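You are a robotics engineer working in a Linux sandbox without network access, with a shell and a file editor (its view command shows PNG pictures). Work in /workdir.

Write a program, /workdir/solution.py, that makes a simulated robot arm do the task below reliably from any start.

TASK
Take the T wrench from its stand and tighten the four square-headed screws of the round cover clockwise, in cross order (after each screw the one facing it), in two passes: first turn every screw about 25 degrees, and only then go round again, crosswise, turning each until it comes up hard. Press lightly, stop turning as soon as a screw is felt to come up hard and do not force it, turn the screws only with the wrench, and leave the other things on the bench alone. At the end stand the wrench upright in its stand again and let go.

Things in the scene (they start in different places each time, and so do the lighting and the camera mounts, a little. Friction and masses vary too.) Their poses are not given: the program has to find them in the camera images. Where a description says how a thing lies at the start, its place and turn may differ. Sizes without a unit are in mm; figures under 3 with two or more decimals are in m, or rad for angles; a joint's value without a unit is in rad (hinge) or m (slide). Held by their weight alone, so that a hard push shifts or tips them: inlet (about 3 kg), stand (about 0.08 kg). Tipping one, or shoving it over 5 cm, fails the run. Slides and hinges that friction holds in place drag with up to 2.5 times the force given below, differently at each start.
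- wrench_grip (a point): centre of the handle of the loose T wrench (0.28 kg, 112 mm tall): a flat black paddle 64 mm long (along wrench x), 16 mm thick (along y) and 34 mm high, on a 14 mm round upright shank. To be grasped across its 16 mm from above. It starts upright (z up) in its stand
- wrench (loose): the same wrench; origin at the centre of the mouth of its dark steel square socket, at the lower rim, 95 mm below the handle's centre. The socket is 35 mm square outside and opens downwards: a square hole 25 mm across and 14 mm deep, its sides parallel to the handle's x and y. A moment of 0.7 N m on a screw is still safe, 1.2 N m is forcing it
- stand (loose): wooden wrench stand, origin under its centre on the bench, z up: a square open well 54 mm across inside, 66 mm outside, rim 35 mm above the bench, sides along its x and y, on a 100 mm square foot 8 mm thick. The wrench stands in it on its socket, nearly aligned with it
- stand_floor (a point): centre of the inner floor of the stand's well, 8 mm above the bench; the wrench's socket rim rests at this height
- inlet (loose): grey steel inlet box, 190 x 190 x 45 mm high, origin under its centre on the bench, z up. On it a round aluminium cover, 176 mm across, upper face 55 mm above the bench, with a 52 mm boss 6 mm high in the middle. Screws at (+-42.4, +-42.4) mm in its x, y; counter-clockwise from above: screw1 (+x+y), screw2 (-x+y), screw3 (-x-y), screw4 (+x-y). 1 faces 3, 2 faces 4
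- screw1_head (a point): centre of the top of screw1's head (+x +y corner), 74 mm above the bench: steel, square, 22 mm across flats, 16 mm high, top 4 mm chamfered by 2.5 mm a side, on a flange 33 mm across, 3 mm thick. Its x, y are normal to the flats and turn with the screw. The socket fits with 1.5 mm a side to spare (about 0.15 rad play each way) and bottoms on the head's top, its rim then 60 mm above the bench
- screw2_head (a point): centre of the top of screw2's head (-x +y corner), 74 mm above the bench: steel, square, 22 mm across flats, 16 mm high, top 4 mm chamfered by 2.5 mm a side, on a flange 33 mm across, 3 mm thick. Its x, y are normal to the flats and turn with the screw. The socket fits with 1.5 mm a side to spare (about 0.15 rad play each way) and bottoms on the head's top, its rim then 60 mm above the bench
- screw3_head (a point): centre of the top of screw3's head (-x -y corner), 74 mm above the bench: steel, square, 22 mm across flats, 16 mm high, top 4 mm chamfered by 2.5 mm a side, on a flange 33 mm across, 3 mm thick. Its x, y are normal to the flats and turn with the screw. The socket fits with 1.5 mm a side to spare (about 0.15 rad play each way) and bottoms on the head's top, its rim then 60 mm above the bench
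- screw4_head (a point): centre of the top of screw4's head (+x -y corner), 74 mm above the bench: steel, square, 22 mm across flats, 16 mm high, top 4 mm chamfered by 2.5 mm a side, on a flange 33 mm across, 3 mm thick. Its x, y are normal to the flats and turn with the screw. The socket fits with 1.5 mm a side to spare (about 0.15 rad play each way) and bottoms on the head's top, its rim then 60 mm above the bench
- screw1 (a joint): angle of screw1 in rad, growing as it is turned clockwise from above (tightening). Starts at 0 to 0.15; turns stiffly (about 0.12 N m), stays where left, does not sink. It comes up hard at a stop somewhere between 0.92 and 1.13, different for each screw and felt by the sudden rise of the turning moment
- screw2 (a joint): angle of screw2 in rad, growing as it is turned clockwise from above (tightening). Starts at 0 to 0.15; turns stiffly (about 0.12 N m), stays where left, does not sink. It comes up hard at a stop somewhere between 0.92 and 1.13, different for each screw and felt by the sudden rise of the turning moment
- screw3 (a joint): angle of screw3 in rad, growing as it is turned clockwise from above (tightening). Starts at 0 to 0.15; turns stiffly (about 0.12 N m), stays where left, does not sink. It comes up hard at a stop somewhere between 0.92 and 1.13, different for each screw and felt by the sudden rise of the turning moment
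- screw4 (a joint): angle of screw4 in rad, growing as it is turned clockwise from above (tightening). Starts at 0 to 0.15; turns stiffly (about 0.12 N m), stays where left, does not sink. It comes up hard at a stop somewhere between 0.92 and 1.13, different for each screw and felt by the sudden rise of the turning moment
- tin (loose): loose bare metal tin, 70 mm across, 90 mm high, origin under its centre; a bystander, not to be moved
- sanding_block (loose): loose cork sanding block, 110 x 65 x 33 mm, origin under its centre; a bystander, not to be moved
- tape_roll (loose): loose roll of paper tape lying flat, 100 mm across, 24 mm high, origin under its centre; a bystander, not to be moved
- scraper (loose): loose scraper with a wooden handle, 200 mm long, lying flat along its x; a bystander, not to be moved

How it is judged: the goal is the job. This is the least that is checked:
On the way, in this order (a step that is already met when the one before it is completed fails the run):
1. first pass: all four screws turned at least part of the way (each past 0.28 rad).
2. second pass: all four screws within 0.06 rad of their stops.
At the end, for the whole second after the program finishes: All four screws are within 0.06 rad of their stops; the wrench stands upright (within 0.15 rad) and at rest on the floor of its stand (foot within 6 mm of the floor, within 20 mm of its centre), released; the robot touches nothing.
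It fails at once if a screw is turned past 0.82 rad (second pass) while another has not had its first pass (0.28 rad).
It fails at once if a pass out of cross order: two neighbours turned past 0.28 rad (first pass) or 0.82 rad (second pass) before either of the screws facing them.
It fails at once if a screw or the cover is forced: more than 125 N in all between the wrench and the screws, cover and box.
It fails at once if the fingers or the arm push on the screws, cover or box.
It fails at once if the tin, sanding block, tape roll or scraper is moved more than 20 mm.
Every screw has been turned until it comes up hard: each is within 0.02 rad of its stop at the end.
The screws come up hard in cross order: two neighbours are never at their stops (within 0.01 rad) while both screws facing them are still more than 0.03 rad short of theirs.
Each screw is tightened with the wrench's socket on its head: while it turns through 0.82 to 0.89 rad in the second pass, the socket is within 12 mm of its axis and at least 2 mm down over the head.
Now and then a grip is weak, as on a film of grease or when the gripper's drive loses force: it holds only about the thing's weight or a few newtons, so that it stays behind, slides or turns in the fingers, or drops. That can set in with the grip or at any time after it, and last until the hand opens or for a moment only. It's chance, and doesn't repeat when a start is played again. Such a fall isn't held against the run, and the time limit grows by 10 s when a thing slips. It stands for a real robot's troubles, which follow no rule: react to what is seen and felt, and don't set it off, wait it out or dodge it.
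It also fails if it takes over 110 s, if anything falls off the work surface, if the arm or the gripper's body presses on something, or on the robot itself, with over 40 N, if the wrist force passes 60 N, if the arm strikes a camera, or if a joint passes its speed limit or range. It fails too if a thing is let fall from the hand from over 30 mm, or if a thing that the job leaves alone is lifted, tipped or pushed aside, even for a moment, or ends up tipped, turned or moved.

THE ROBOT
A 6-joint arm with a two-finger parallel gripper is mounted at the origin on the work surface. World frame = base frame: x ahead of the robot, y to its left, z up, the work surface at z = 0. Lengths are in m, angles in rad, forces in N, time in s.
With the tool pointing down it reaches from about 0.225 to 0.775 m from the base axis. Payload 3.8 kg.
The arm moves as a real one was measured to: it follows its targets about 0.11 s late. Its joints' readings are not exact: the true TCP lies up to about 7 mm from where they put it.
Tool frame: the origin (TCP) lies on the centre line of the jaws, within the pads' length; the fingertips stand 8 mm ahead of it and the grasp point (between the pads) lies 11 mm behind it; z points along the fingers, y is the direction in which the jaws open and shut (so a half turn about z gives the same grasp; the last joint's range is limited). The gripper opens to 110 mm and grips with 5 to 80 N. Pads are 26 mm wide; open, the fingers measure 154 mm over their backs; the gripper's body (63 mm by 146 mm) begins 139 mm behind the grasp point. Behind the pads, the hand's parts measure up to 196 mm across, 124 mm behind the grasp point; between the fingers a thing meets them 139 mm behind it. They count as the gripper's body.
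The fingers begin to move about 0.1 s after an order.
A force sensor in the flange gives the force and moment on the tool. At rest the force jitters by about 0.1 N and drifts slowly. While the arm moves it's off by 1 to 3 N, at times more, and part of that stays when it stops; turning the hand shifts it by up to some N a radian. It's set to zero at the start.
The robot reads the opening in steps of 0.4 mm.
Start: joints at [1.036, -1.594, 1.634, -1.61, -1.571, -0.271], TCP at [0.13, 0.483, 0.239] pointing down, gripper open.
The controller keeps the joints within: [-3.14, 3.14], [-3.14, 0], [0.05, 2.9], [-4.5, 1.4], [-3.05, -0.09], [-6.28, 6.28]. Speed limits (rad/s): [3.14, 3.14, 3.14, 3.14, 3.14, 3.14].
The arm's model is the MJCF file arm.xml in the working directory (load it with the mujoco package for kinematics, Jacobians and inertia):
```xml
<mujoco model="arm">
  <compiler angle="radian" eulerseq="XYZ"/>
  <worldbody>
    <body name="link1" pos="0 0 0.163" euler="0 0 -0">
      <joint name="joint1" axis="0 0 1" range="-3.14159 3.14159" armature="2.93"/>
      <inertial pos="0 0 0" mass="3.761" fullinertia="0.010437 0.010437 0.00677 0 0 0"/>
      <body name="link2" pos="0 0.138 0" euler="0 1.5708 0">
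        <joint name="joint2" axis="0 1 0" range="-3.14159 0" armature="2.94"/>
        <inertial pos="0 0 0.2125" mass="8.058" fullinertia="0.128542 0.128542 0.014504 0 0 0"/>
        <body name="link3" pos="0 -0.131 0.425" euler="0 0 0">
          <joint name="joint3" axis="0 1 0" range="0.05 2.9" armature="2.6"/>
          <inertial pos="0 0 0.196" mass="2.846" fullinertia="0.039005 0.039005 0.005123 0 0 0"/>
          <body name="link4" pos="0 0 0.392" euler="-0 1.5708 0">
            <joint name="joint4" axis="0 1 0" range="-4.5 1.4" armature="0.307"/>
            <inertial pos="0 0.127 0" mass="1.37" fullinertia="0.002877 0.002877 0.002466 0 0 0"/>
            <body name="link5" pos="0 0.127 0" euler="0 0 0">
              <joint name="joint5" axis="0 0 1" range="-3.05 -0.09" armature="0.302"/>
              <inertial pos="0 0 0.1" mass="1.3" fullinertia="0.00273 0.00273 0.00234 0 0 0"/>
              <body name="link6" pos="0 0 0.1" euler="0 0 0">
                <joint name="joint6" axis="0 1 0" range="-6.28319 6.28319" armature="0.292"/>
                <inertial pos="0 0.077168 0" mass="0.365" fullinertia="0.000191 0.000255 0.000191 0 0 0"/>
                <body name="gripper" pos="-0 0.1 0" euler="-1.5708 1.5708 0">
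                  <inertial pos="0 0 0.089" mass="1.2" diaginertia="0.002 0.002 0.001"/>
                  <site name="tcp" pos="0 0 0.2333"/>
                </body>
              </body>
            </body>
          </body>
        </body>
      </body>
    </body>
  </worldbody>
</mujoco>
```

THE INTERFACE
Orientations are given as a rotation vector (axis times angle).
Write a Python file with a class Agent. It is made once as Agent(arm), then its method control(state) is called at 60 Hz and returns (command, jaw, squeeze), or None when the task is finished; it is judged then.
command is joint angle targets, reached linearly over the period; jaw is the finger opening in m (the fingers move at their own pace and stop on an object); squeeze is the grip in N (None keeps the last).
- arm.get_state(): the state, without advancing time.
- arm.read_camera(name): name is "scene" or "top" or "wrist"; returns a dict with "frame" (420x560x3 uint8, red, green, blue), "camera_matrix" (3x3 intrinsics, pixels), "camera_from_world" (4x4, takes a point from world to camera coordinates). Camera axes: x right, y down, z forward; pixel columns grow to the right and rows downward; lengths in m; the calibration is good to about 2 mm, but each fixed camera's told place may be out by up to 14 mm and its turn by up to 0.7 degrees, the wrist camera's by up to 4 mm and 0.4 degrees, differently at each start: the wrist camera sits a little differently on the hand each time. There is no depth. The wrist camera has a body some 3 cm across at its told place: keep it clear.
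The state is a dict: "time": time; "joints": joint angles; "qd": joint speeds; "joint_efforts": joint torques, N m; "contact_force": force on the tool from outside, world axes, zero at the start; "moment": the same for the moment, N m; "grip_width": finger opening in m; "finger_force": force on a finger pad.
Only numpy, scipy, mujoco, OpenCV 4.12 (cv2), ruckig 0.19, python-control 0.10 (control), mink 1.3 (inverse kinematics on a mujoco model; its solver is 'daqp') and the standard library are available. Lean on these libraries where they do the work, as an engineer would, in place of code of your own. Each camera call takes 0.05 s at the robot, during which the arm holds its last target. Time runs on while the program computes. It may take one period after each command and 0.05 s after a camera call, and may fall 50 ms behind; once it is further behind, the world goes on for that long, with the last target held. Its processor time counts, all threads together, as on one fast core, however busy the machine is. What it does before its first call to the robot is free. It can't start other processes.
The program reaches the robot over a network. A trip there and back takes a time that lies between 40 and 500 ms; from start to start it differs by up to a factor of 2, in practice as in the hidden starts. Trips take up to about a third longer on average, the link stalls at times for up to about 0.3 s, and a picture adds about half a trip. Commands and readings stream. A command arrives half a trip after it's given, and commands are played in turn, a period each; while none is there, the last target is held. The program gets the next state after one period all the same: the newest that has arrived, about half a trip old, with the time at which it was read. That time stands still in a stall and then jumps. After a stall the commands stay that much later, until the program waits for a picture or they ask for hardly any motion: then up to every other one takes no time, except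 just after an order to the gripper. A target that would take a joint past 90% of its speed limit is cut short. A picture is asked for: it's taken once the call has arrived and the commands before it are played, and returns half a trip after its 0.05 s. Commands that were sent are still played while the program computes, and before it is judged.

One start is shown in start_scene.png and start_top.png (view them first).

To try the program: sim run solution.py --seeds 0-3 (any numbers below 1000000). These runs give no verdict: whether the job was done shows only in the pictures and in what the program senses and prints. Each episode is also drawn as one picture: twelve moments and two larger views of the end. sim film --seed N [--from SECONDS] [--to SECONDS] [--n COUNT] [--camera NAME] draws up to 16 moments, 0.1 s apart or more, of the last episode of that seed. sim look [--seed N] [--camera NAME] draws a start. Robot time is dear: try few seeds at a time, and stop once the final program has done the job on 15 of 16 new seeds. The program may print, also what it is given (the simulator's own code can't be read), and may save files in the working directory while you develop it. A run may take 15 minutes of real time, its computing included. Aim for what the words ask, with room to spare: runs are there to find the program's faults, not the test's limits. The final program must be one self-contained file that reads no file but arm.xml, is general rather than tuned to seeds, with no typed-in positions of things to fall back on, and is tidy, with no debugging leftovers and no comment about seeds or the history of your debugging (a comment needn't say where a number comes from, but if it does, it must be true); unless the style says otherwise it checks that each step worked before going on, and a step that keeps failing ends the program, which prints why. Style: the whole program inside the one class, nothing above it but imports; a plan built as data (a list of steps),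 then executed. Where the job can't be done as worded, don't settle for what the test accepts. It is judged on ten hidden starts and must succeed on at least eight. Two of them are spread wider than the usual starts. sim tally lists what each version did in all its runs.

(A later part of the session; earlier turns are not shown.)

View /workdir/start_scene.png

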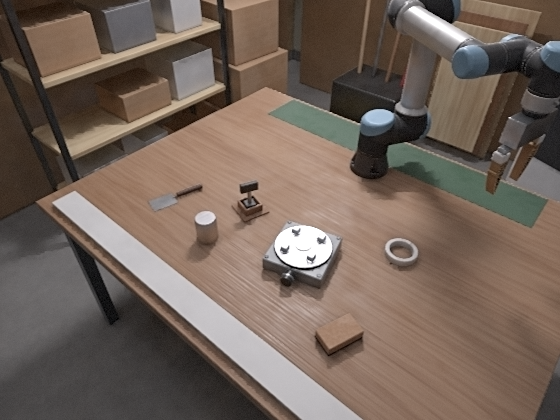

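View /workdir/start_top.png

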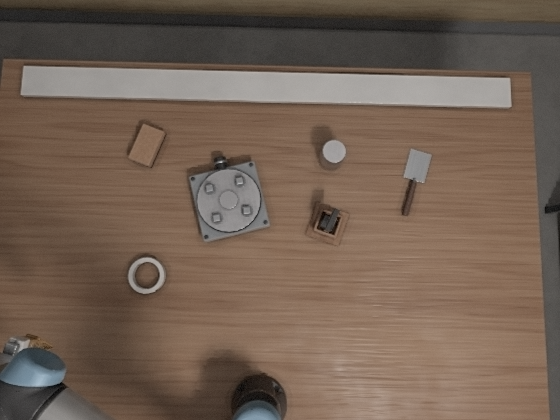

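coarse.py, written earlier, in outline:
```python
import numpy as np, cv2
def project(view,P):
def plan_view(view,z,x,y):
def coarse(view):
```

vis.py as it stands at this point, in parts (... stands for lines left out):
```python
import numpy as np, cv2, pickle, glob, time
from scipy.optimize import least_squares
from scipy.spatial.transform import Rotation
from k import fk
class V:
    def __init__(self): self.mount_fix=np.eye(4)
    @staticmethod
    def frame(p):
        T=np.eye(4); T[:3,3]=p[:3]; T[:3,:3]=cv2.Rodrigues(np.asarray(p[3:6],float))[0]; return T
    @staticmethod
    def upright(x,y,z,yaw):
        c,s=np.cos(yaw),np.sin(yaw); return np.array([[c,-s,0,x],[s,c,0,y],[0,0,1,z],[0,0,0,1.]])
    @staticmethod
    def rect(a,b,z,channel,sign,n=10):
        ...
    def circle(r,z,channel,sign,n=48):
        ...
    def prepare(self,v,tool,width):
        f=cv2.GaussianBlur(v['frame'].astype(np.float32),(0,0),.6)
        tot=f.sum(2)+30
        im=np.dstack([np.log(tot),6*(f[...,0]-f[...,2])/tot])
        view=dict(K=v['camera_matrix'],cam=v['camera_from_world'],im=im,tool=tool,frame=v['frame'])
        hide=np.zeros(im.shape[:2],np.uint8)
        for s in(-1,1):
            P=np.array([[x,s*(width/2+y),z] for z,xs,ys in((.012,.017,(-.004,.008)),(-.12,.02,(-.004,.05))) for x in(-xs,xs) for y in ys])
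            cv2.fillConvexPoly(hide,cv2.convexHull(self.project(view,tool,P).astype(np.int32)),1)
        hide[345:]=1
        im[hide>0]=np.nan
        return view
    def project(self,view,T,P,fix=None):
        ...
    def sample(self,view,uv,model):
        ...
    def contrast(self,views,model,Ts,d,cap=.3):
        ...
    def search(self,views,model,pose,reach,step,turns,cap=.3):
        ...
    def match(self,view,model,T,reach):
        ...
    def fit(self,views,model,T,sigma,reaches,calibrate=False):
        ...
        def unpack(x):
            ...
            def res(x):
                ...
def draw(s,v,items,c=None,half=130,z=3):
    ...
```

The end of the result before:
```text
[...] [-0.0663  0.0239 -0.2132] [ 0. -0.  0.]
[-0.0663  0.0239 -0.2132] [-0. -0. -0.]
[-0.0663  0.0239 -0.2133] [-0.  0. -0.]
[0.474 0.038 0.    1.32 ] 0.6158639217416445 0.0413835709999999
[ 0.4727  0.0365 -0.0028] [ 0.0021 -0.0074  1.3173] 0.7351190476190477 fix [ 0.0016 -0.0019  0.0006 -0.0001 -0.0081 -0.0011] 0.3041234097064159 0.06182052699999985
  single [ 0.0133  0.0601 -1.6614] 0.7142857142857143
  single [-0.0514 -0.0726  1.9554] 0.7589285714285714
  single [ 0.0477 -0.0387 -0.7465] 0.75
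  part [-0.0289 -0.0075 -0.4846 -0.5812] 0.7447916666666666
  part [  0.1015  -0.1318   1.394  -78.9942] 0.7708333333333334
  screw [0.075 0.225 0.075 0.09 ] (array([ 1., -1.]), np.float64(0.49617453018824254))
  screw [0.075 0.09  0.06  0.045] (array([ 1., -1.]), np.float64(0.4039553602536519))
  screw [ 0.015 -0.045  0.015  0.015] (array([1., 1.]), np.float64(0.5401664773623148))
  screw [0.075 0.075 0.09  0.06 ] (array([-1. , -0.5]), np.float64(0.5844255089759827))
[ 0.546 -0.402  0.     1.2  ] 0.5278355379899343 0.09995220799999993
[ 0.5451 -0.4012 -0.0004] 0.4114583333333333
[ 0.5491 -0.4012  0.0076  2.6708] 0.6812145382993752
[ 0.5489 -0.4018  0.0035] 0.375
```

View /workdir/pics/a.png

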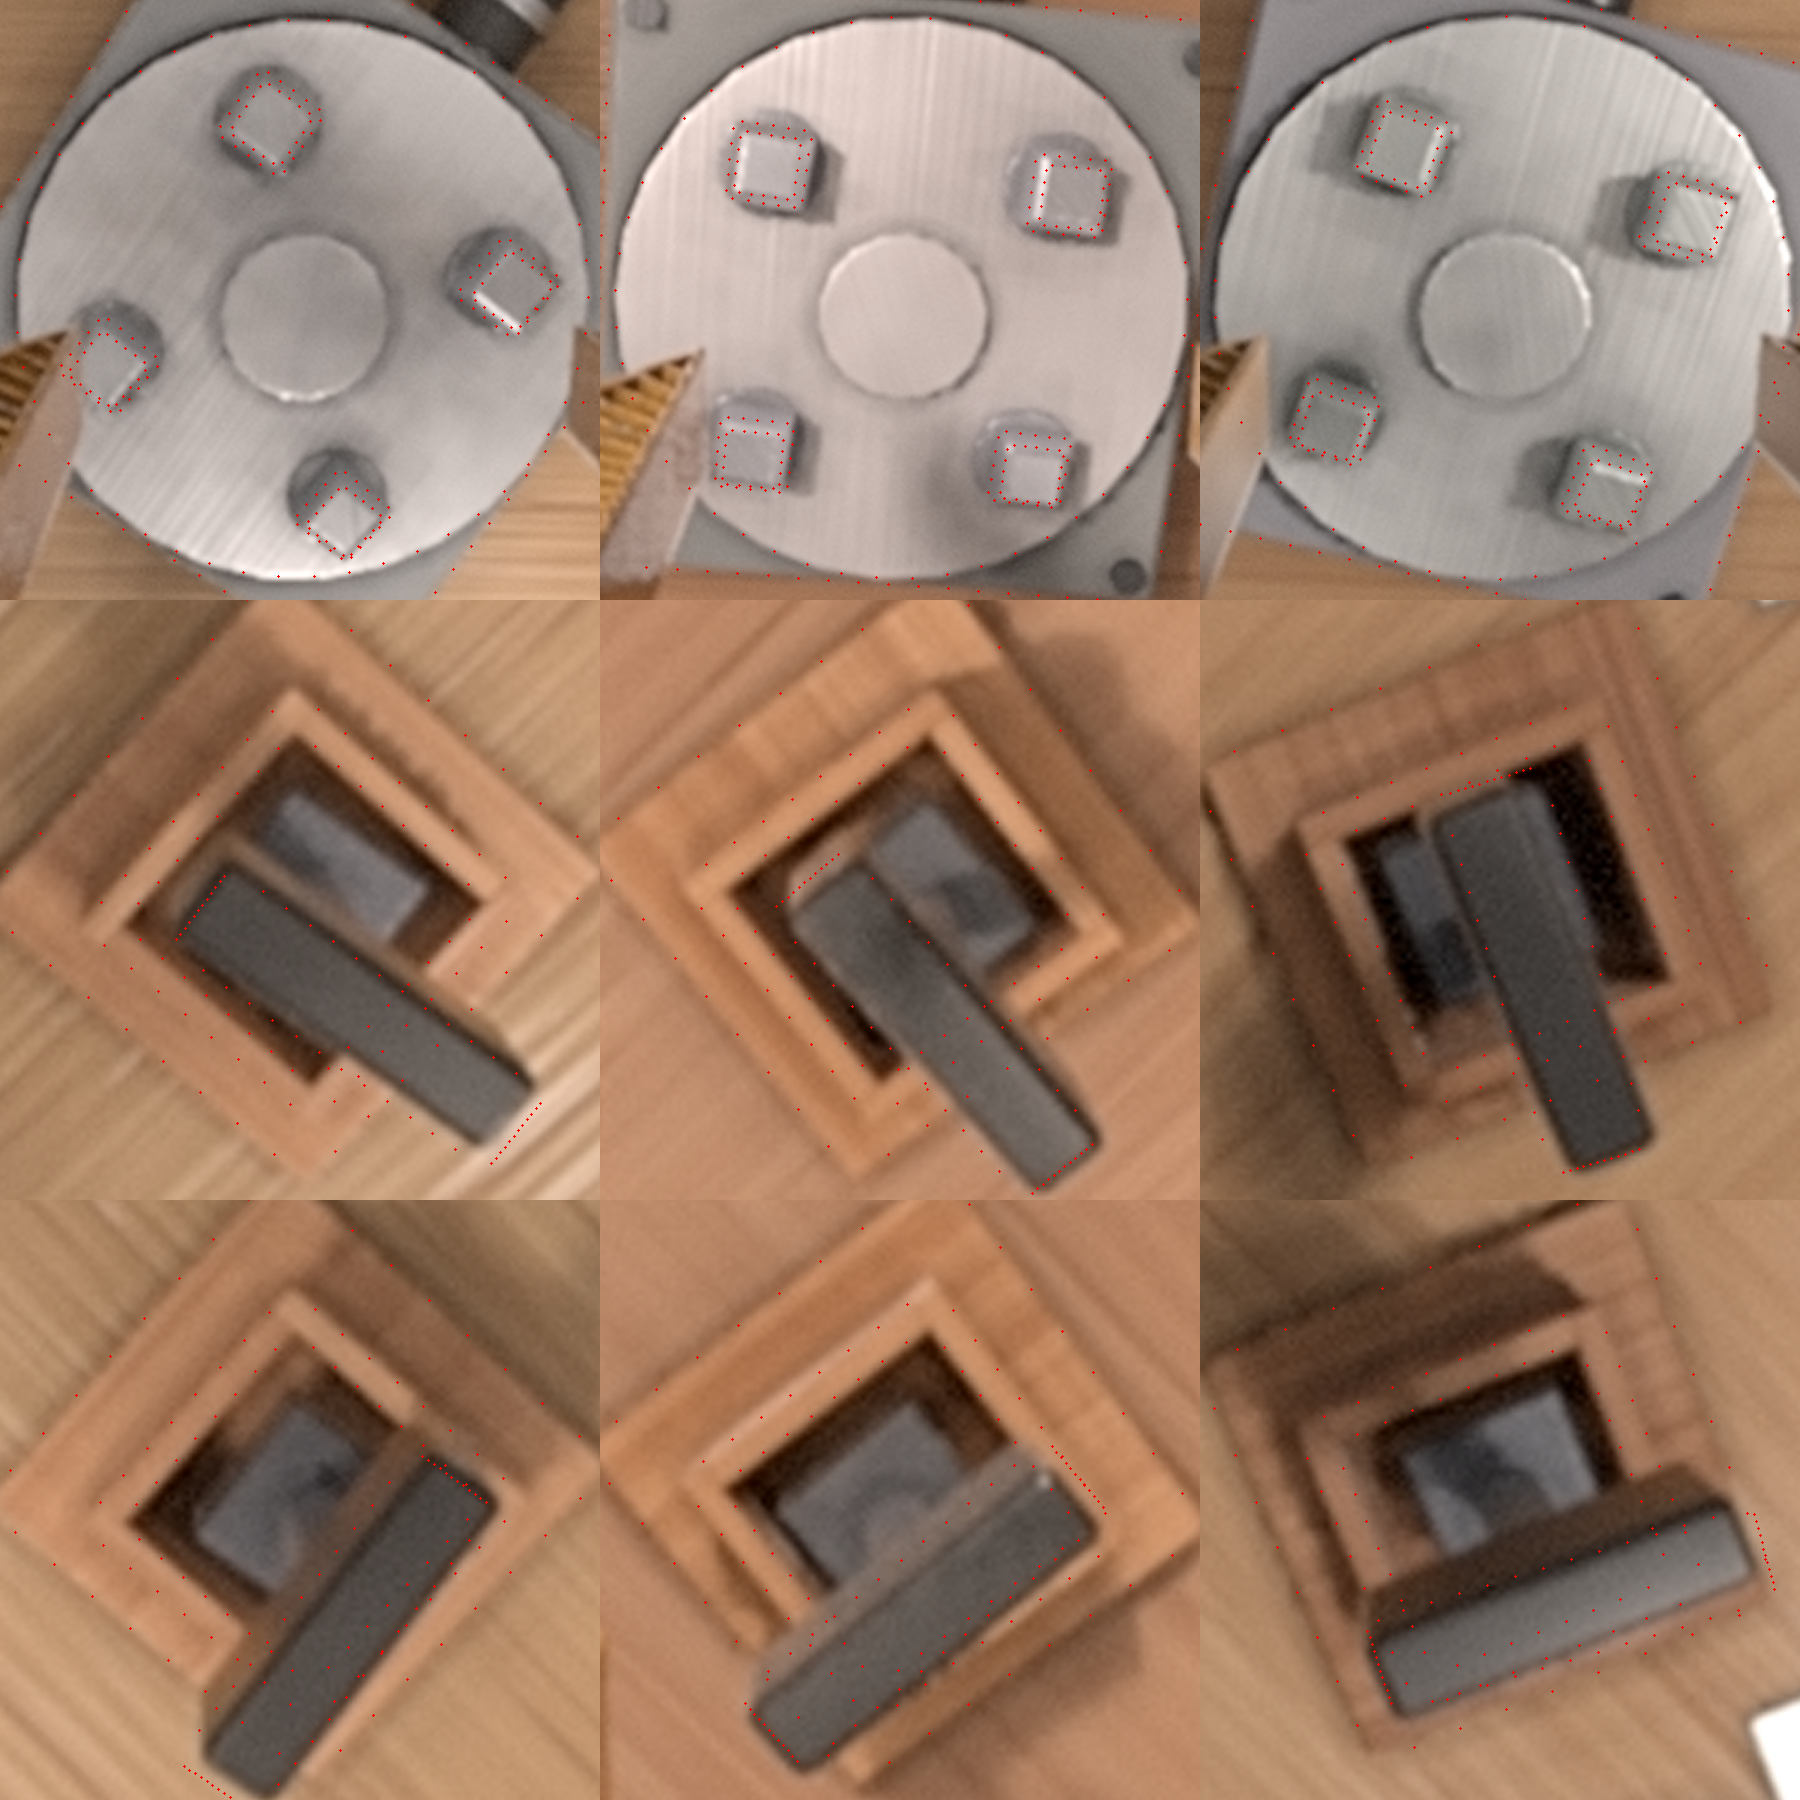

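```bash
cd /workdir; cat > t2.py <<'E'
from vis import *
from coarse import coarse
R=[]
for fn in sorted(glob.glob('data/p1_*')):
    D=pickle.load(open(fn,'rb'))['views']; s=V(); inl,stand,*_=coarse(D[0]); print(D[2]['camera_matrix'].ravel())
    W=[s.prepare(v,fk(v['st']['joints']),.11) for v in D[2:]]
    box=s.rect(.095,.095,.045,1,1,16); cov=s.circle(.088,.055,0,-1); m=np.vstack([box,cov])
    p,sc=s.search(W[:3],m[::2],[*inl,0,0],.024,.004,np.arange(0,np.pi/2,.06))
    T,q=s.fit(W[:3],m,s.upright(*p),[.01,.01,.005,.005,.005,.1],(.008,.004,.002),True)
    r=[]
    for w in W[:3]:
        f=w['frame'][...,::-1].copy()
        P,uv,n=s.match(w,m,T,.003); pr=s.project(w,T,P)
        for a,b in zip(pr,uv): cv2.line(f,tuple(np.round(a).astype(int)),tuple(np.round(a+20*(b-a)).astype(int)),(0,0,255),1)
        r.append(f[50:370,130:480])
    R.append(np.hstack(r))
cv2.imwrite('pics/a.png',cv2.resize(np.vstack(R),None,fx=1.5,fy=1.5))
w=W[3]; c=w['im'][150:270,250:380]; 
cv2.imwrite('pics/b.png',cv2.resize(np.hstack([np.nan_to_num(c[...,0]-4)*100,np.nan_to_num(c[...,1])*150+40]).clip(0,255).astype(np.uint8),None,fx=6,fy=6,interpolation=cv2.INTER_NEAREST))
E
python t2.py
```

View /workdir/pics/a.png

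View /workdir/pics/b.png

```text
[336.4053   0.     279.7749   0.     336.4053 212.0317   0.       0.
   1.    ]
[336.4053   0.     279.7749   0.     336.4053 212.0317   0.       0.
   1.    ]
[336.4053   0.     279.7749   0.     336.4053 212.0317   0.       0.
   1.    ]
```

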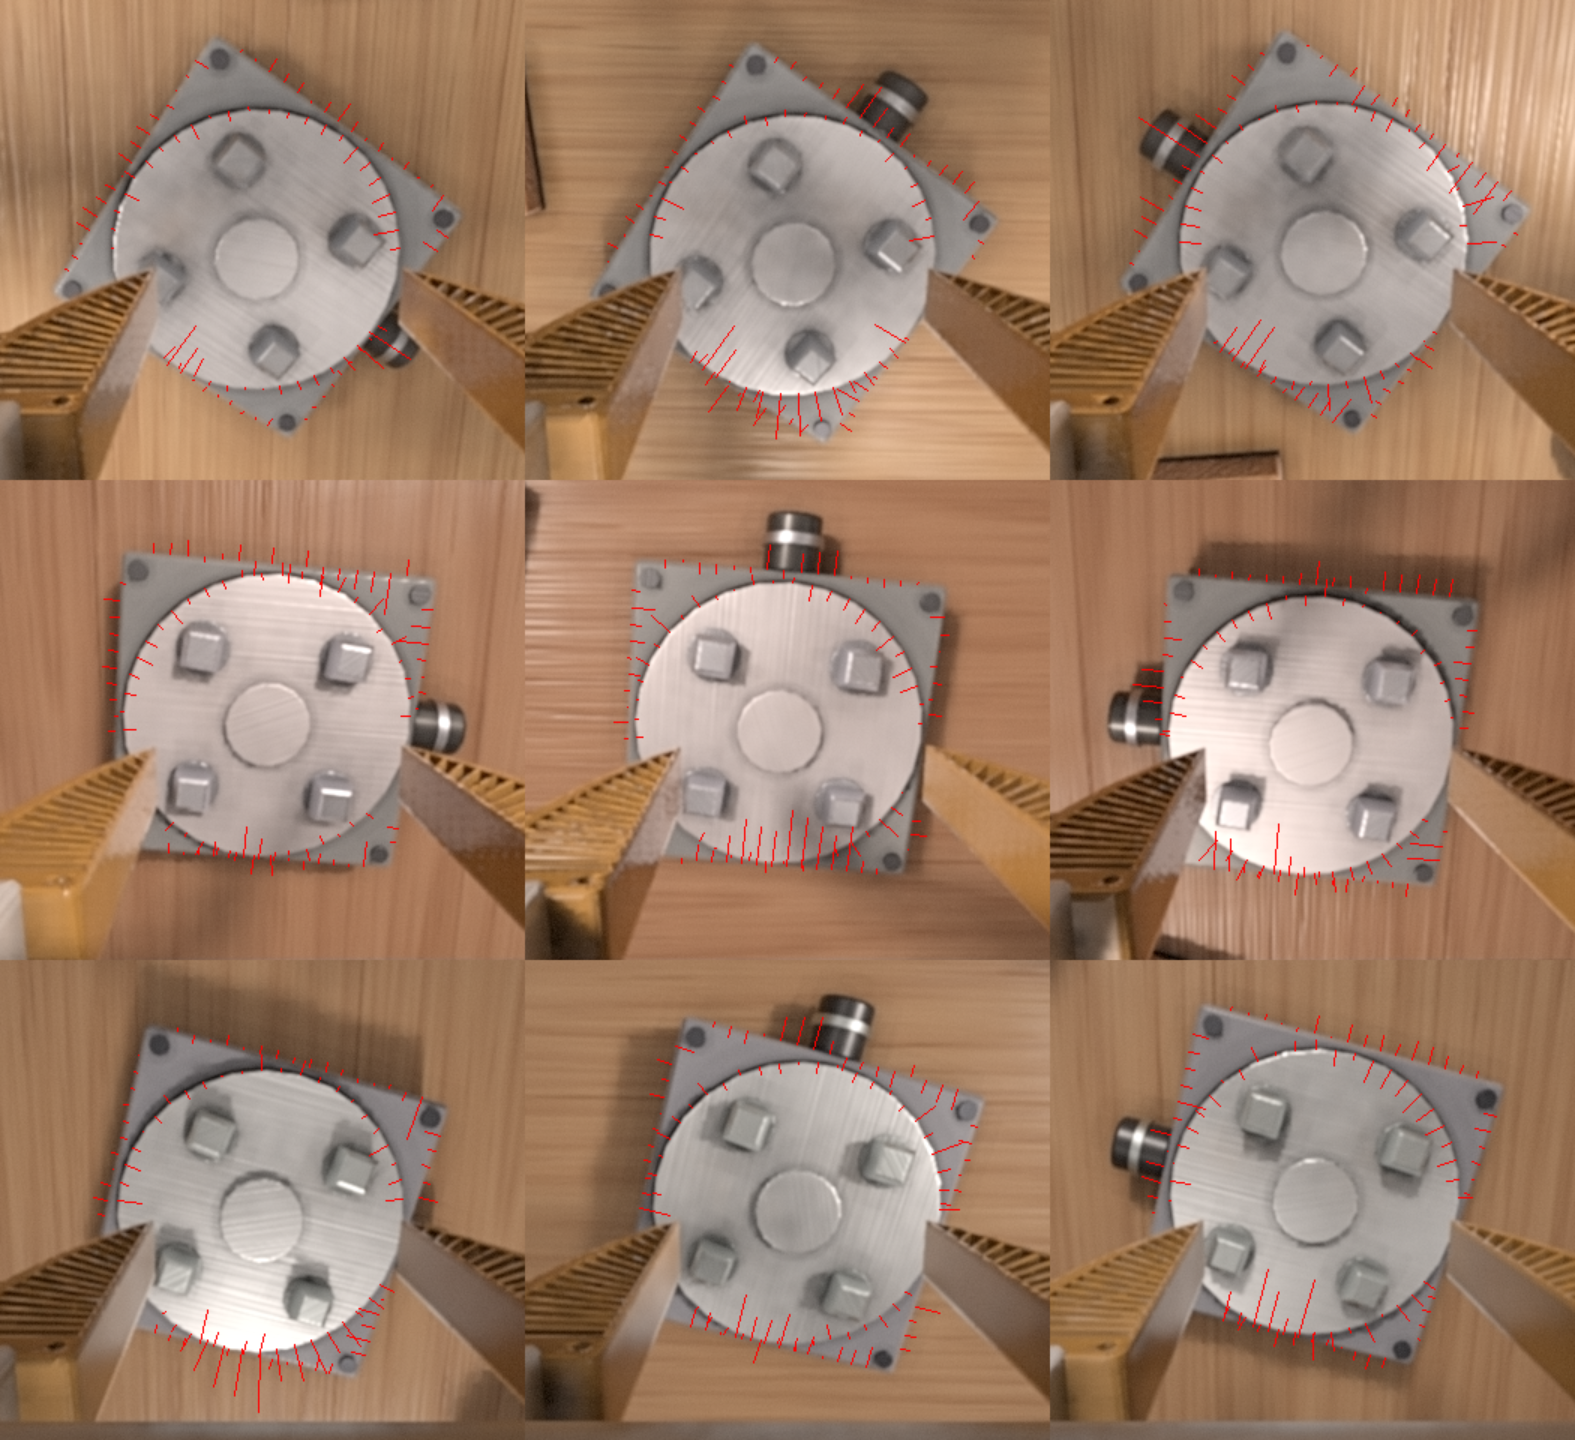

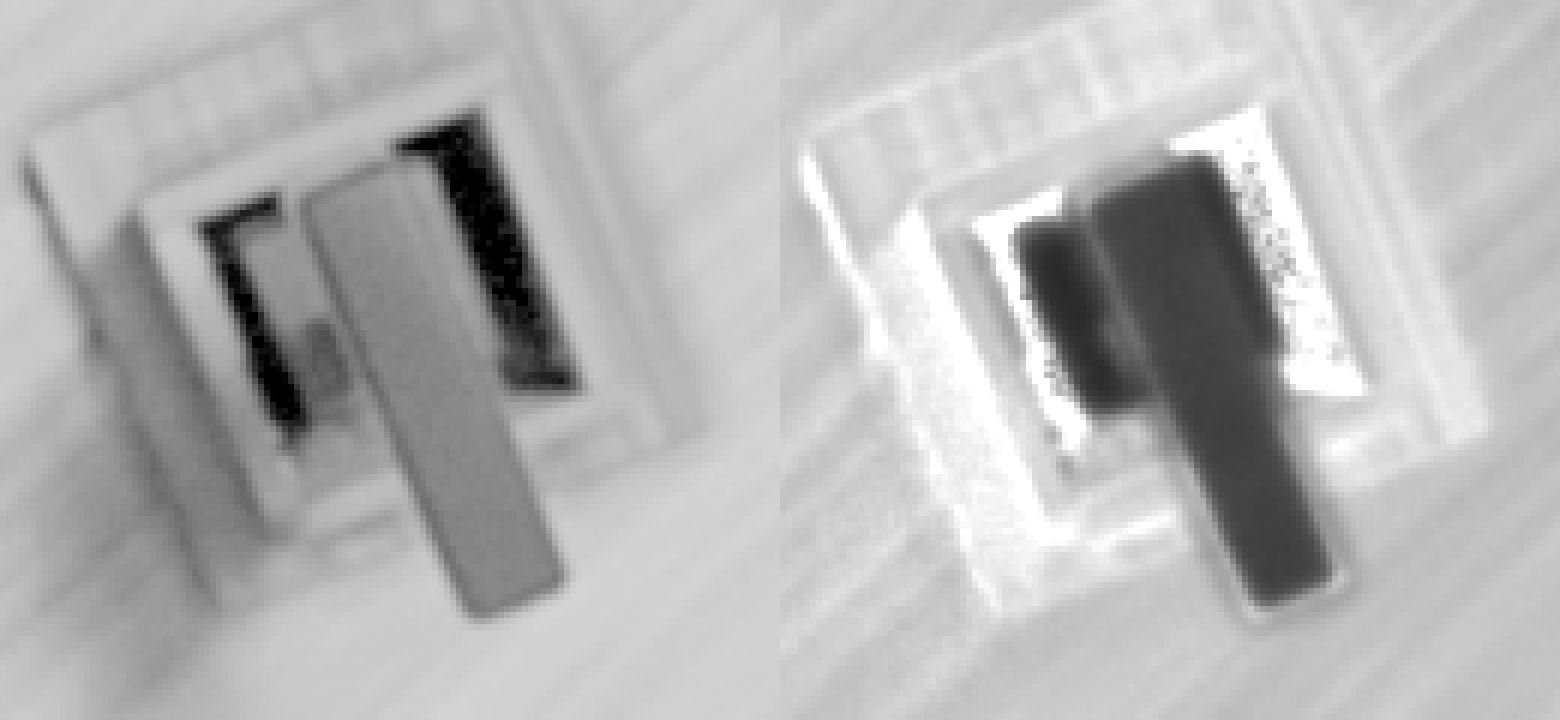

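```bash
cd /workdir; cat > solution.py <<'E'
import numpy as np
import cv2
import mujoco
import mink
import ruckig
from scipy.optimize import least_squares


class Agent:
    DT = 1 / 60
    OPEN = 0.11
    SQUEEZE = 40.0
    REACH = 0.084
    HEAD_TOP = 0.074
    SEATED = 0.060
    PLAY = 0.148
    BRIGHT, WARM = 0, 1

    def __init__(self, arm):
        self.arm = arm
        self.model = mujoco.MjModel.from_xml_path("arm.xml")
        self.data = mujoco.MjData(self.model)
        self.ik = mink.Configuration(self.model)
        self.ik_task = mink.FrameTask("tcp", "site", 1.0, 1.0)
        B, W = self.BRIGHT, self.WARM
        self.inlet_edges = np.vstack([self.rect(.095, .095, .045, W, 1, 16), self.circle(.0875, .055, B, -1)])
        self.head_edges = np.vstack([self.rect(.0085, .0085, .074, B, 0, 5), self.rect(.011, .011, .070, B, 0, 5)])
        self.stand_edges = np.vstack([self.rect(.027, .027, .035, B, 1, 8), self.rect(.033, .033, .035, B, 0, 8),
                                      self.rect(.05, .05, .008, B, 0, 8)])
        handle = self.rect(.0315, .0075, .111, B, 1, 12)
        self.handle_edges = handle[abs(handle[:, 0]) > .015]
        self.mount_fix = np.eye(4)
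        self.state = arm.get_state()
        self.ik.update(np.array(self.state["joints"]))
        tool = self.tool_frame(self.state["joints"])
        self.pose = np.r_[tool[:3, 3], self.yaw_of(tool)]
        self.jaw, self.squeeze = self.OPEN, self.SQUEEZE
        self.history = []
        self.zero = np.zeros(4)
        order = (0, 2, 1, 3)
        self.plan = [(self.survey_bench,), (self.locate_inlet,), (self.locate_wrench,), (self.take_wrench,),
                     *[(self.first_turn, k) for k in order], *[(self.final_turn, k) for k in order],
                     (self.return_wrench,)]
        self.program = self.execute()

    def execute(self):
        for step, *args in self.plan:
            print(f"{self.state['time']:.1f} {step.__name__} {args}")
            yield from step(*args)

    def control(self, state):
        self.state = state
        tool = self.tool_frame(state["joints"])
        self.measured = np.r_[tool[:3, 3], self.nearest(self.yaw_of(tool), self.pose[3], 2 * np.pi)]
        self.history.append(np.r_[state["contact_force"], state["moment"][2]])
        try:
            next(self.program)
        except StopIteration:
            return None
        self.ik_task.set_target(mink.SE3.from_matrix(self.upright(*self.pose) @ np.diag([1., -1, -1, 1])))
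        for _ in range(2):
            self.ik.integrate_inplace(mink.solve_ik(self.ik, [self.ik_task], 1.0, "daqp", damping=1e-9), 1.0)
        return self.ik.q.copy(), self.jaw, self.squeeze

    def survey_bench(self):
        self.rough_inlet, self.rough_stand = self.find_roughly(self.arm.read_camera("top"))
        yield

    def locate_inlet(self):
        views = []
        for yaw, offset, z in ((-.5, (.05, -.015), .11), (-1, (0, -.015), .16), (-1.5, (.05, -.015), .11)):
            yaw *= np.pi
            xy = self.rough_inlet + self.upright(0, 0, 0, yaw)[:2, :2] @ (offset[0], -offset[1])
            yield from self.move([*xy, z + .02, yaw])
            views.append((yield from self.look()))
        start, score = self.search(views, self.inlet_edges[::2], [*self.rough_inlet, 0, 0], .028, .004,
                                   np.arange(0, np.pi / 2, .06))
        self.inlet, share = self.fit(views, self.inlet_edges, self.upright(*start), [.01, .01, .005, .005, .005, .1],
                                     (.008, .004, .002), calibrate=True)
        print('inlet', self.inlet[:3, 3], self.inlet[:2,2], score, share, self.mount_fix[:3, 3], cv2.Rodrigues(self.mount_fix[:3,:3])[0].ravel())
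        yaw = self.yaw_of(self.inlet)
        self.screws = []
        for x, y in ((1, 1), (-1, 1), (-1, -1), (1, -1)):
            foot = (self.inlet @ [.0424 * x, .0424 * y, self.HEAD_TOP, 1])[:3] - [0, 0, self.HEAD_TOP]
            head, score = self.search(views, self.head_edges, [*foot, yaw], .0005, .0005, np.arange(-.3, .15, .015), .2)
            self.screws.append(np.r_[foot, head[3]])
            print(' screw', yaw - head[3], score)

    def above(self, xy, z, yaw):
        return [*(xy + self.upright(0, 0, 0, yaw)[:2, :2] @ (.066, .024)), z, yaw]

    def locate_wrench(self):
        yield from self.move([*self.pose[:2], .16, self.pose[3]])
        yield from self.move(self.above(self.rough_stand, .16, -2 * np.pi))
        views = [(yield from self.look())]
        start, s1 = self.search(views, self.stand_edges, [*self.rough_stand, self.inlet[2, 3], 0], .03, .003, np.arange(0, np.pi / 2, .08))
        turns = np.add.outer([0, np.pi / 2], np.arange(-.3, .31, .05)).ravel()
        wrench, s2 = self.search(views, self.handle_edges, start + [0, 0, .008, 0], .012, .002, turns)
        yield from self.move(self.above(wrench[:2], .16, self.nearest(wrench[3], -np.pi, np.pi)))
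        views.append((yield from self.look()))
        self.stand, q1 = self.fit(views, self.stand_edges, self.upright(*start), [.01, .01, .003, 1e-4, 1e-4, .1], (.004, .002))
        wrench[2] = self.stand[2, 3] + .008
        self.wrench, q2 = self.fit(views, self.handle_edges, self.upright(*wrench), [.01, .01, 1e-4, 1e-4, 1e-4, .1], (.004, .002))
        print('stand', self.stand[:3, 3], self.wrench[:3, 3], s1, s2, q1, q2)
        for v in views:
            print('  single', 1e3*(self.fit([v], self.handle_edges, self.wrench, [.01, .01, 1e-4, 1e-4, 1e-4, .1], (.002,))[0] - self.wrench)[:3, 3])

    def take_wrench(self):
        self.jaw = .05
        self.grasp = np.r_[self.wrench[:3, 3] + [0, 0, self.REACH], self.nearest(self.yaw_of(self.wrench), self.pose[3], np.pi)]
        yield from self.move(self.grasp + [0, 0, .045, 0])
        yield from self.move(self.grasp, speed=.1)
        yield from self.settle()
        self.jaw = 0
        yield from self.wait(1.5)
        yield from self.look()
        yield from self.move(self.grasp + [0, 0, .1, 0], speed=.15)
        yield from self.look()

    def seat(self, k):
        x, y, z, yaw = self.screws[k]
        yaw = self.nearest(yaw, -np.pi, np.pi / 2)
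        self.screws[k][3] = yaw
        yield from self.move([x, y, self.pose[2], yaw])
        yield from self.move([x, y, z + self.HEAD_TOP + self.REACH + .006, yaw])
        yield from self.look()
        yield from self.wait(.15)
        self.zero = np.mean(self.history[-8:], 0)
        while self.load()[2] < 4 and self.pose[2] > z + self.SEATED + self.REACH - .005:
            self.pose[2] -= .012 * self.DT
            yield
        print('  depth', (z + self.HEAD_TOP + self.REACH - self.measured[2]) * 1e3, self.load())
        yield from self.move([x, y, self.measured[2] + .001, yaw])

    def unseat(self, k):
        yield from self.move(self.pose + [0, 0, 0, .12])
        self.screws[k][3] = self.pose[3]
        yield from self.move([*self.pose[:2], self.screws[k][2] + self.HEAD_TOP + self.REACH + .008, self.pose[3]], speed=.06)

    def first_turn(self, k):
        yield from self.seat(k)
        yield from self.move(self.pose - [0, 0, 0, .436 + self.PLAY], turn=.6)
        yield from self.unseat(k)

    def final_turn(self, k):
        yield from self.seat(k)
        end = self.pose[3] - 1.0
        while self.load()[3] < .35 and self.pose[3] > end:
            self.pose[3] -= .2 * self.DT
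            yield
        print('  stop', self.nearest(self.yaw_of(self.inlet), self.measured[3]+1, np.pi/2) - self.measured[3] - self.PLAY, self.load())
        yield from self.wait(.3)
        yield from self.unseat(k)

    def return_wrench(self):
        yield from self.move([*self.pose[:2], self.grasp[2] + .1, self.pose[3]])
        yield from self.move(self.grasp + [0, 0, .1, 0])
        yield from self.move(self.grasp + [0, 0, .002, 0], speed=.1)
        yield from self.settle()
        self.jaw = .05
        yield from self.wait(.8)
        yield from self.move(self.grasp + [0, 0, .07, 0])
        yield from self.look()

    def load(self):
        return np.mean(self.history[-3:], 0) - self.zero

    def wait(self, seconds):
        for _ in range(round(seconds / self.DT)):
            yield

    def settle(self):
        for _ in range(120):
            if np.all(abs(self.measured - self.pose) < [.0005, .0005, .0005, .005]):
                return
            yield

    def move(self, goal, speed=.4, turn=2.2):
        job = ruckig.InputParameter(4)
        job.current_position, job.target_position = list(self.pose), list(goal)
        job.max_velocity = [speed] * 3 + [turn]
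        job.max_acceleration = [1.0] * 3 + [6.0]
        job.max_jerk = [8.0] * 3 + [50.0]
        job.synchronization = ruckig.Synchronization.Phase
        path = ruckig.Trajectory(4)
        ruckig.Ruckig(4).calculate(job, path)
        for t in np.arange(self.DT, path.duration + self.DT, self.DT):
            self.pose = np.array(path.at_time(min(t, path.duration))[0])
            yield

    def look(self):
        yield from self.wait(.25)
        shot = self.arm.read_camera("wrist")
        return self.prepare(shot, self.upright(*self.pose) @ np.diag([1., -1, -1, 1]), self.state["grip_width"])

    def tool_frame(self, joints):
        self.data.qpos[:] = joints
        mujoco.mj_kinematics(self.model, self.data)
        T = np.eye(4)
        T[:3, :3], T[:3, 3] = self.data.site_xmat[0].reshape(3, 3), self.data.site_xpos[0]
        return T

    @staticmethod
    def nearest(angle, to, period):
        return angle + period * round((to - angle) / period)

    @staticmethod
    def yaw_of(T):
        return np.arctan2(T[1, 0], T[0, 0])

    def find_roughly(self, shot):
        step = .003
        X, Y = np.meshgrid(np.arange(0, .95, step), np.arange(-.9, .9, step), indexing="ij")
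        view = dict(K=shot["camera_matrix"], cam=shot["camera_from_world"])
        uv = self.project(view, np.eye(4), np.dstack([X, Y, np.full_like(X, .045)]), np.eye(4)).astype(np.float32)
        im = cv2.remap(shot["frame"], uv[..., 0], uv[..., 1], cv2.INTER_LINEAR).astype(np.float32)
        light = im.mean(2)
        seen = light > 0
        warm = (im[..., 0] - im[..., 2]) / (3 * light + 10)
        warm, light = warm / np.median(warm[seen]), light / np.median(light[seen])
        grey = np.clip(2 - 3 * warm, 0, 1)
        dark = np.clip(3 - 3 * light, 0, 1) * np.clip(2 - 2 * warm, 0, 1)

        def ring(a, inner, outer):
            n = int(outer / step)
            r = np.hypot(*np.mgrid[-n:n + 1, -n:n + 1]) * step
            kernel = ((r >= inner) & (r <= outer)).astype(np.float32)
            return cv2.filter2D(a.astype(np.float32), -1, kernel / kernel.sum())

        usable = (np.hypot(X, Y) > .22) & (np.hypot(X, Y) < .8) & (ring(seen, 0, .08) > .99)
        i = ((ring(grey * (light > .5), 0, .095) - ring(grey, .135, .16)) * usable).argmax()
        usable &= np.hypot(X - X.flat[i], Y - Y.flat[i]) > .14
        j = (ring(dark, 0, .027) * np.clip(1 - 2 * ring(grey, .05, .075), 0, 1) * usable).argmax()
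        return np.array([X.flat[i], Y.flat[i]]), np.array([X.flat[j], Y.flat[j]])

E
python - <<'E'
s=open('/workdir/vis.py').read()
a=s.index('    @staticmethod\n    def frame'); b=s.index('def draw')
t=s[a:b].replace("np.log(tot)","tot/np.median(tot)")
open('/workdir/solution.py','a').write(t)
E
cat > wrap.py <<'E'

import pickle as _pk, os as _os, zlib as _z
_Base=Agent
class _Arm:
    def __init__(s,arm,o): s.a=arm; s.o=o
    def get_state(s): return s.a.get_state()
    def read_camera(s,n):
        v=s.a.read_camera(n); s.o._buf.append(('view',dict(v,name=n,pose=s.o.pose.copy(),st=s.a.get_state(),fix=s.o.mount_fix.copy()))); return v
class Agent(_Base):
    def __init__(s,arm):
        s._buf=[]; s._f=None
        super().__init__(_Arm(arm,s))
    def control(s,st):
        try:
            r=super().control(st)
        except Exception:
            s._flush(); raise
        g=s.program; names=[]
        while g is not None and hasattr(g,'gi_code'): names.append(g.gi_code.co_name); g=g.gi_yieldfrom
        s._buf.append(('tick',(st['time'],s.pose.copy(),s.measured.copy(),np.r_[st['contact_force'],st['moment']],st['grip_width'],st['finger_force'],s.jaw,s.squeeze,'/'.join(names[1:]))))
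        if r is None or len(s._buf)>30: s._flush()
        return r
    def _flush(s):
        if s._f is None:
            n='data/run_%08x.pkl'%int.from_bytes(_os.urandom(4),'big'); print('LOG',n); s._f=open(n,'wb')
        _pk.dump(s._buf,s._f); s._f.flush(); s._buf=[]
E
cat > run.sh <<'E'
#!/bin/bash
# run.sh seeds [extra.py]
cat solution.py $2 wrap.py > dev.py
sim run dev.py --seeds $1 > last.txt 2>&1; cat last.txt >> all.txt
awk '/^seed [0-9]+:/{s=$2; sub(":","",s)} /LOG data/{system("mv "$2" data/s"s".pkl")}' last.txt
grep -v LOG last.txt
E
chmod +x run.sh
cat > lg.py <<'E'
import pickle, numpy as np, cv2, sys
np.set_printoptions(precision=4,suppress=True,linewidth=200)
def load(seed):
    f=open(f'data/s{seed}.pkl','rb'); B=[]
    while True:
        try: B+=pickle.load(f)
        except Exception: break
    V=[b for a,b in B if a=='view']; K=[b for a,b in B if a=='tick']
    L={n:np.array([k[i] for k in K]) for i,n in enumerate('t cmd meas ft w ff jaw sq name'.split())}
    return V,L
def plot(seed,t0=0,t1=200,out='pics/a.png'):
    V,L=load(seed); m=(L['t']>=t0)&(L['t']<=t1); t=L['t'][m]
    rows=[('z mm cmd,meas',[L['cmd'][m,2]*1e3,L['meas'][m,2]*1e3]),('yaw',[L['cmd'][m,3],L['meas'][m,3]]),('xy err mm',list((L['meas'][m,:2]-L['cmd'][m,:2]).T.clip(-.002,.002)*1e3)),('F',list(L['ft'][m,:3].T)),('Mxy',list(L['ft'][m,3:5].T)),('Mz',[L['ft'][m,5]]),('width',[L['w'][m].clip(0,.025)*1e3]),('finger',[L['ff'][m]])]
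    W,H=1700,190; I=[]
    for n,ys in rows:
        im=np.full((H,W,3),255,np.uint8); lo=min(y.min() for y in ys); hi=max(y.max() for y in ys)+1e-6
        X=lambda t_:70+(t_-t[0])/(t[-1]-t[0])*(W-80)
        for g in np.linspace(lo,hi,5):
            y=int(H-15-(g-lo)/(hi-lo)*(H-30)); cv2.line(im,(70,y),(W,y),(220,220,220)); cv2.putText(im,'%.3g'%g,(2,y+4),0,.45,(0,0,0))
        st=1 if t[-1]-t[0]<40 else 5
        for g in np.arange(np.ceil(t[0]/st)*st,t[-1],st): cv2.line(im,(int(X(g)),0),(int(X(g)),H),(220,220,220)); cv2.putText(im,'%d'%g,(int(X(g)),H-2),0,.4,(0,0,0))
        for y,c in zip(ys,[(0,0,220),(0,150,0),(220,0,0)]): cv2.polylines(im,[np.c_[X(t),H-15-(y-lo)/(hi-lo)*(H-30)].astype(np.int32)],False,c,1,cv2.LINE_AA)
        cv2.putText(im,n,(80,14),0,.5,(0,0,0)); I.append(im)
    cv2.imwrite(out,np.vstack(I))
if __name__=='__main__': plot(int(sys.argv[1]),*map(float,sys.argv[2:4]),*sys.argv[4:])
E
./run.sh 12; python lg.py 12 15 200
```

View /workdir/pics/a.png

```text
seed 12: ran (87.6 s, 0.31 s of it while the program computed)
  peaks (forces smoothed over 0.04 s; joint_speed as a share of its limit): {'wrist_N': 28.29, 'joint_speed': 0.75}
  printed:
    0.0 survey_bench []
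    0.3 locate_inlet []
    inlet [ 0.47284549  0.03636799 -0.00276455] [ 0.00237202 -0.00303814] 0.7599621977775343 0.8363095238095238 [ 0.00263695 -0.00223695  0.00053819] [ 0.00015895 -0.01023184  0.01273439]
     screw 0.1499999999999999 0.4730804850657781
     screw 0.04499999999999971 0.5066046779354414
     screw 0.029999999999999805 0.6503435795505842
     screw 0.07499999999999973 0.7173501367370289
    5.8 locate_wrench []
    stand [ 0.54495372 -0.4012155  -0.00594499] [ 0.54929553 -0.3986852   0.00222492] 0.5200313905047046 0.6812260879410638 0.4947916666666667 0.6527777777777778
      single [0.36499939 0.63100221 0.03136988]
      single [-0.14968776 -0.18006242  0.05161705]
    10.9 take_wrench []
    16.0 first_turn [0]
      depth 16.05205001453883 [-0.56098009 -0.28597923 -0.31513059 -0.01592405]
    23.7 first_turn [2]
      depth 15.985181146188133 [-0.04766333  0.04124682  0.27962109  0.0066129 ]
    29.9 first_turn [1]
      depth 14.646827435663479 [-0.14524285  0.40091877 -0.12241234 -0.01060806]
    36.1 first_turn [3]
      depth 15.302376440437554 [ 0.21376257  0.17485178 -0.17234163 -0.00584059]
    42.4 final_turn [0]
      depth 15.545713786739523 [-0.51233112  0.40974888  0.97137116  0.00594015]
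      stop 1.1608942245304585 [2.34572222 1.07248125 0.18181303 0.36513504]
    51.9 final_turn [2]
      depth 16.110499952079 [-0.50508806 -0.92533404  1.05502266  0.02626811]
      stop 1.2295369401873548 [ 0.24485844 -3.95896594  0.36465845  0.35555519]
    62.0 final_turn [1]
      depth 15.850218013220369 [ 0.17414818  0.39800085 -0.06716612 -0.01685593]
      stop 1.132553920573155 [ 0.36031344 -0.58194917  0.21743597  0.35010904]
    71.6 final_turn [3]
      depth 2.7915297207701526 [-8.22980538e-01 -2.43933602e-02  4.73997464e+00 -1.34130901e-03]
      stop 1.2996058987044259 [ 1.28498387 -1.10727407 -0.01305106 -0.03898422]
    80.6 return_wrench []
seed 12 drawn, picture: /workdir/pics/film_5_12.png
1 run
```

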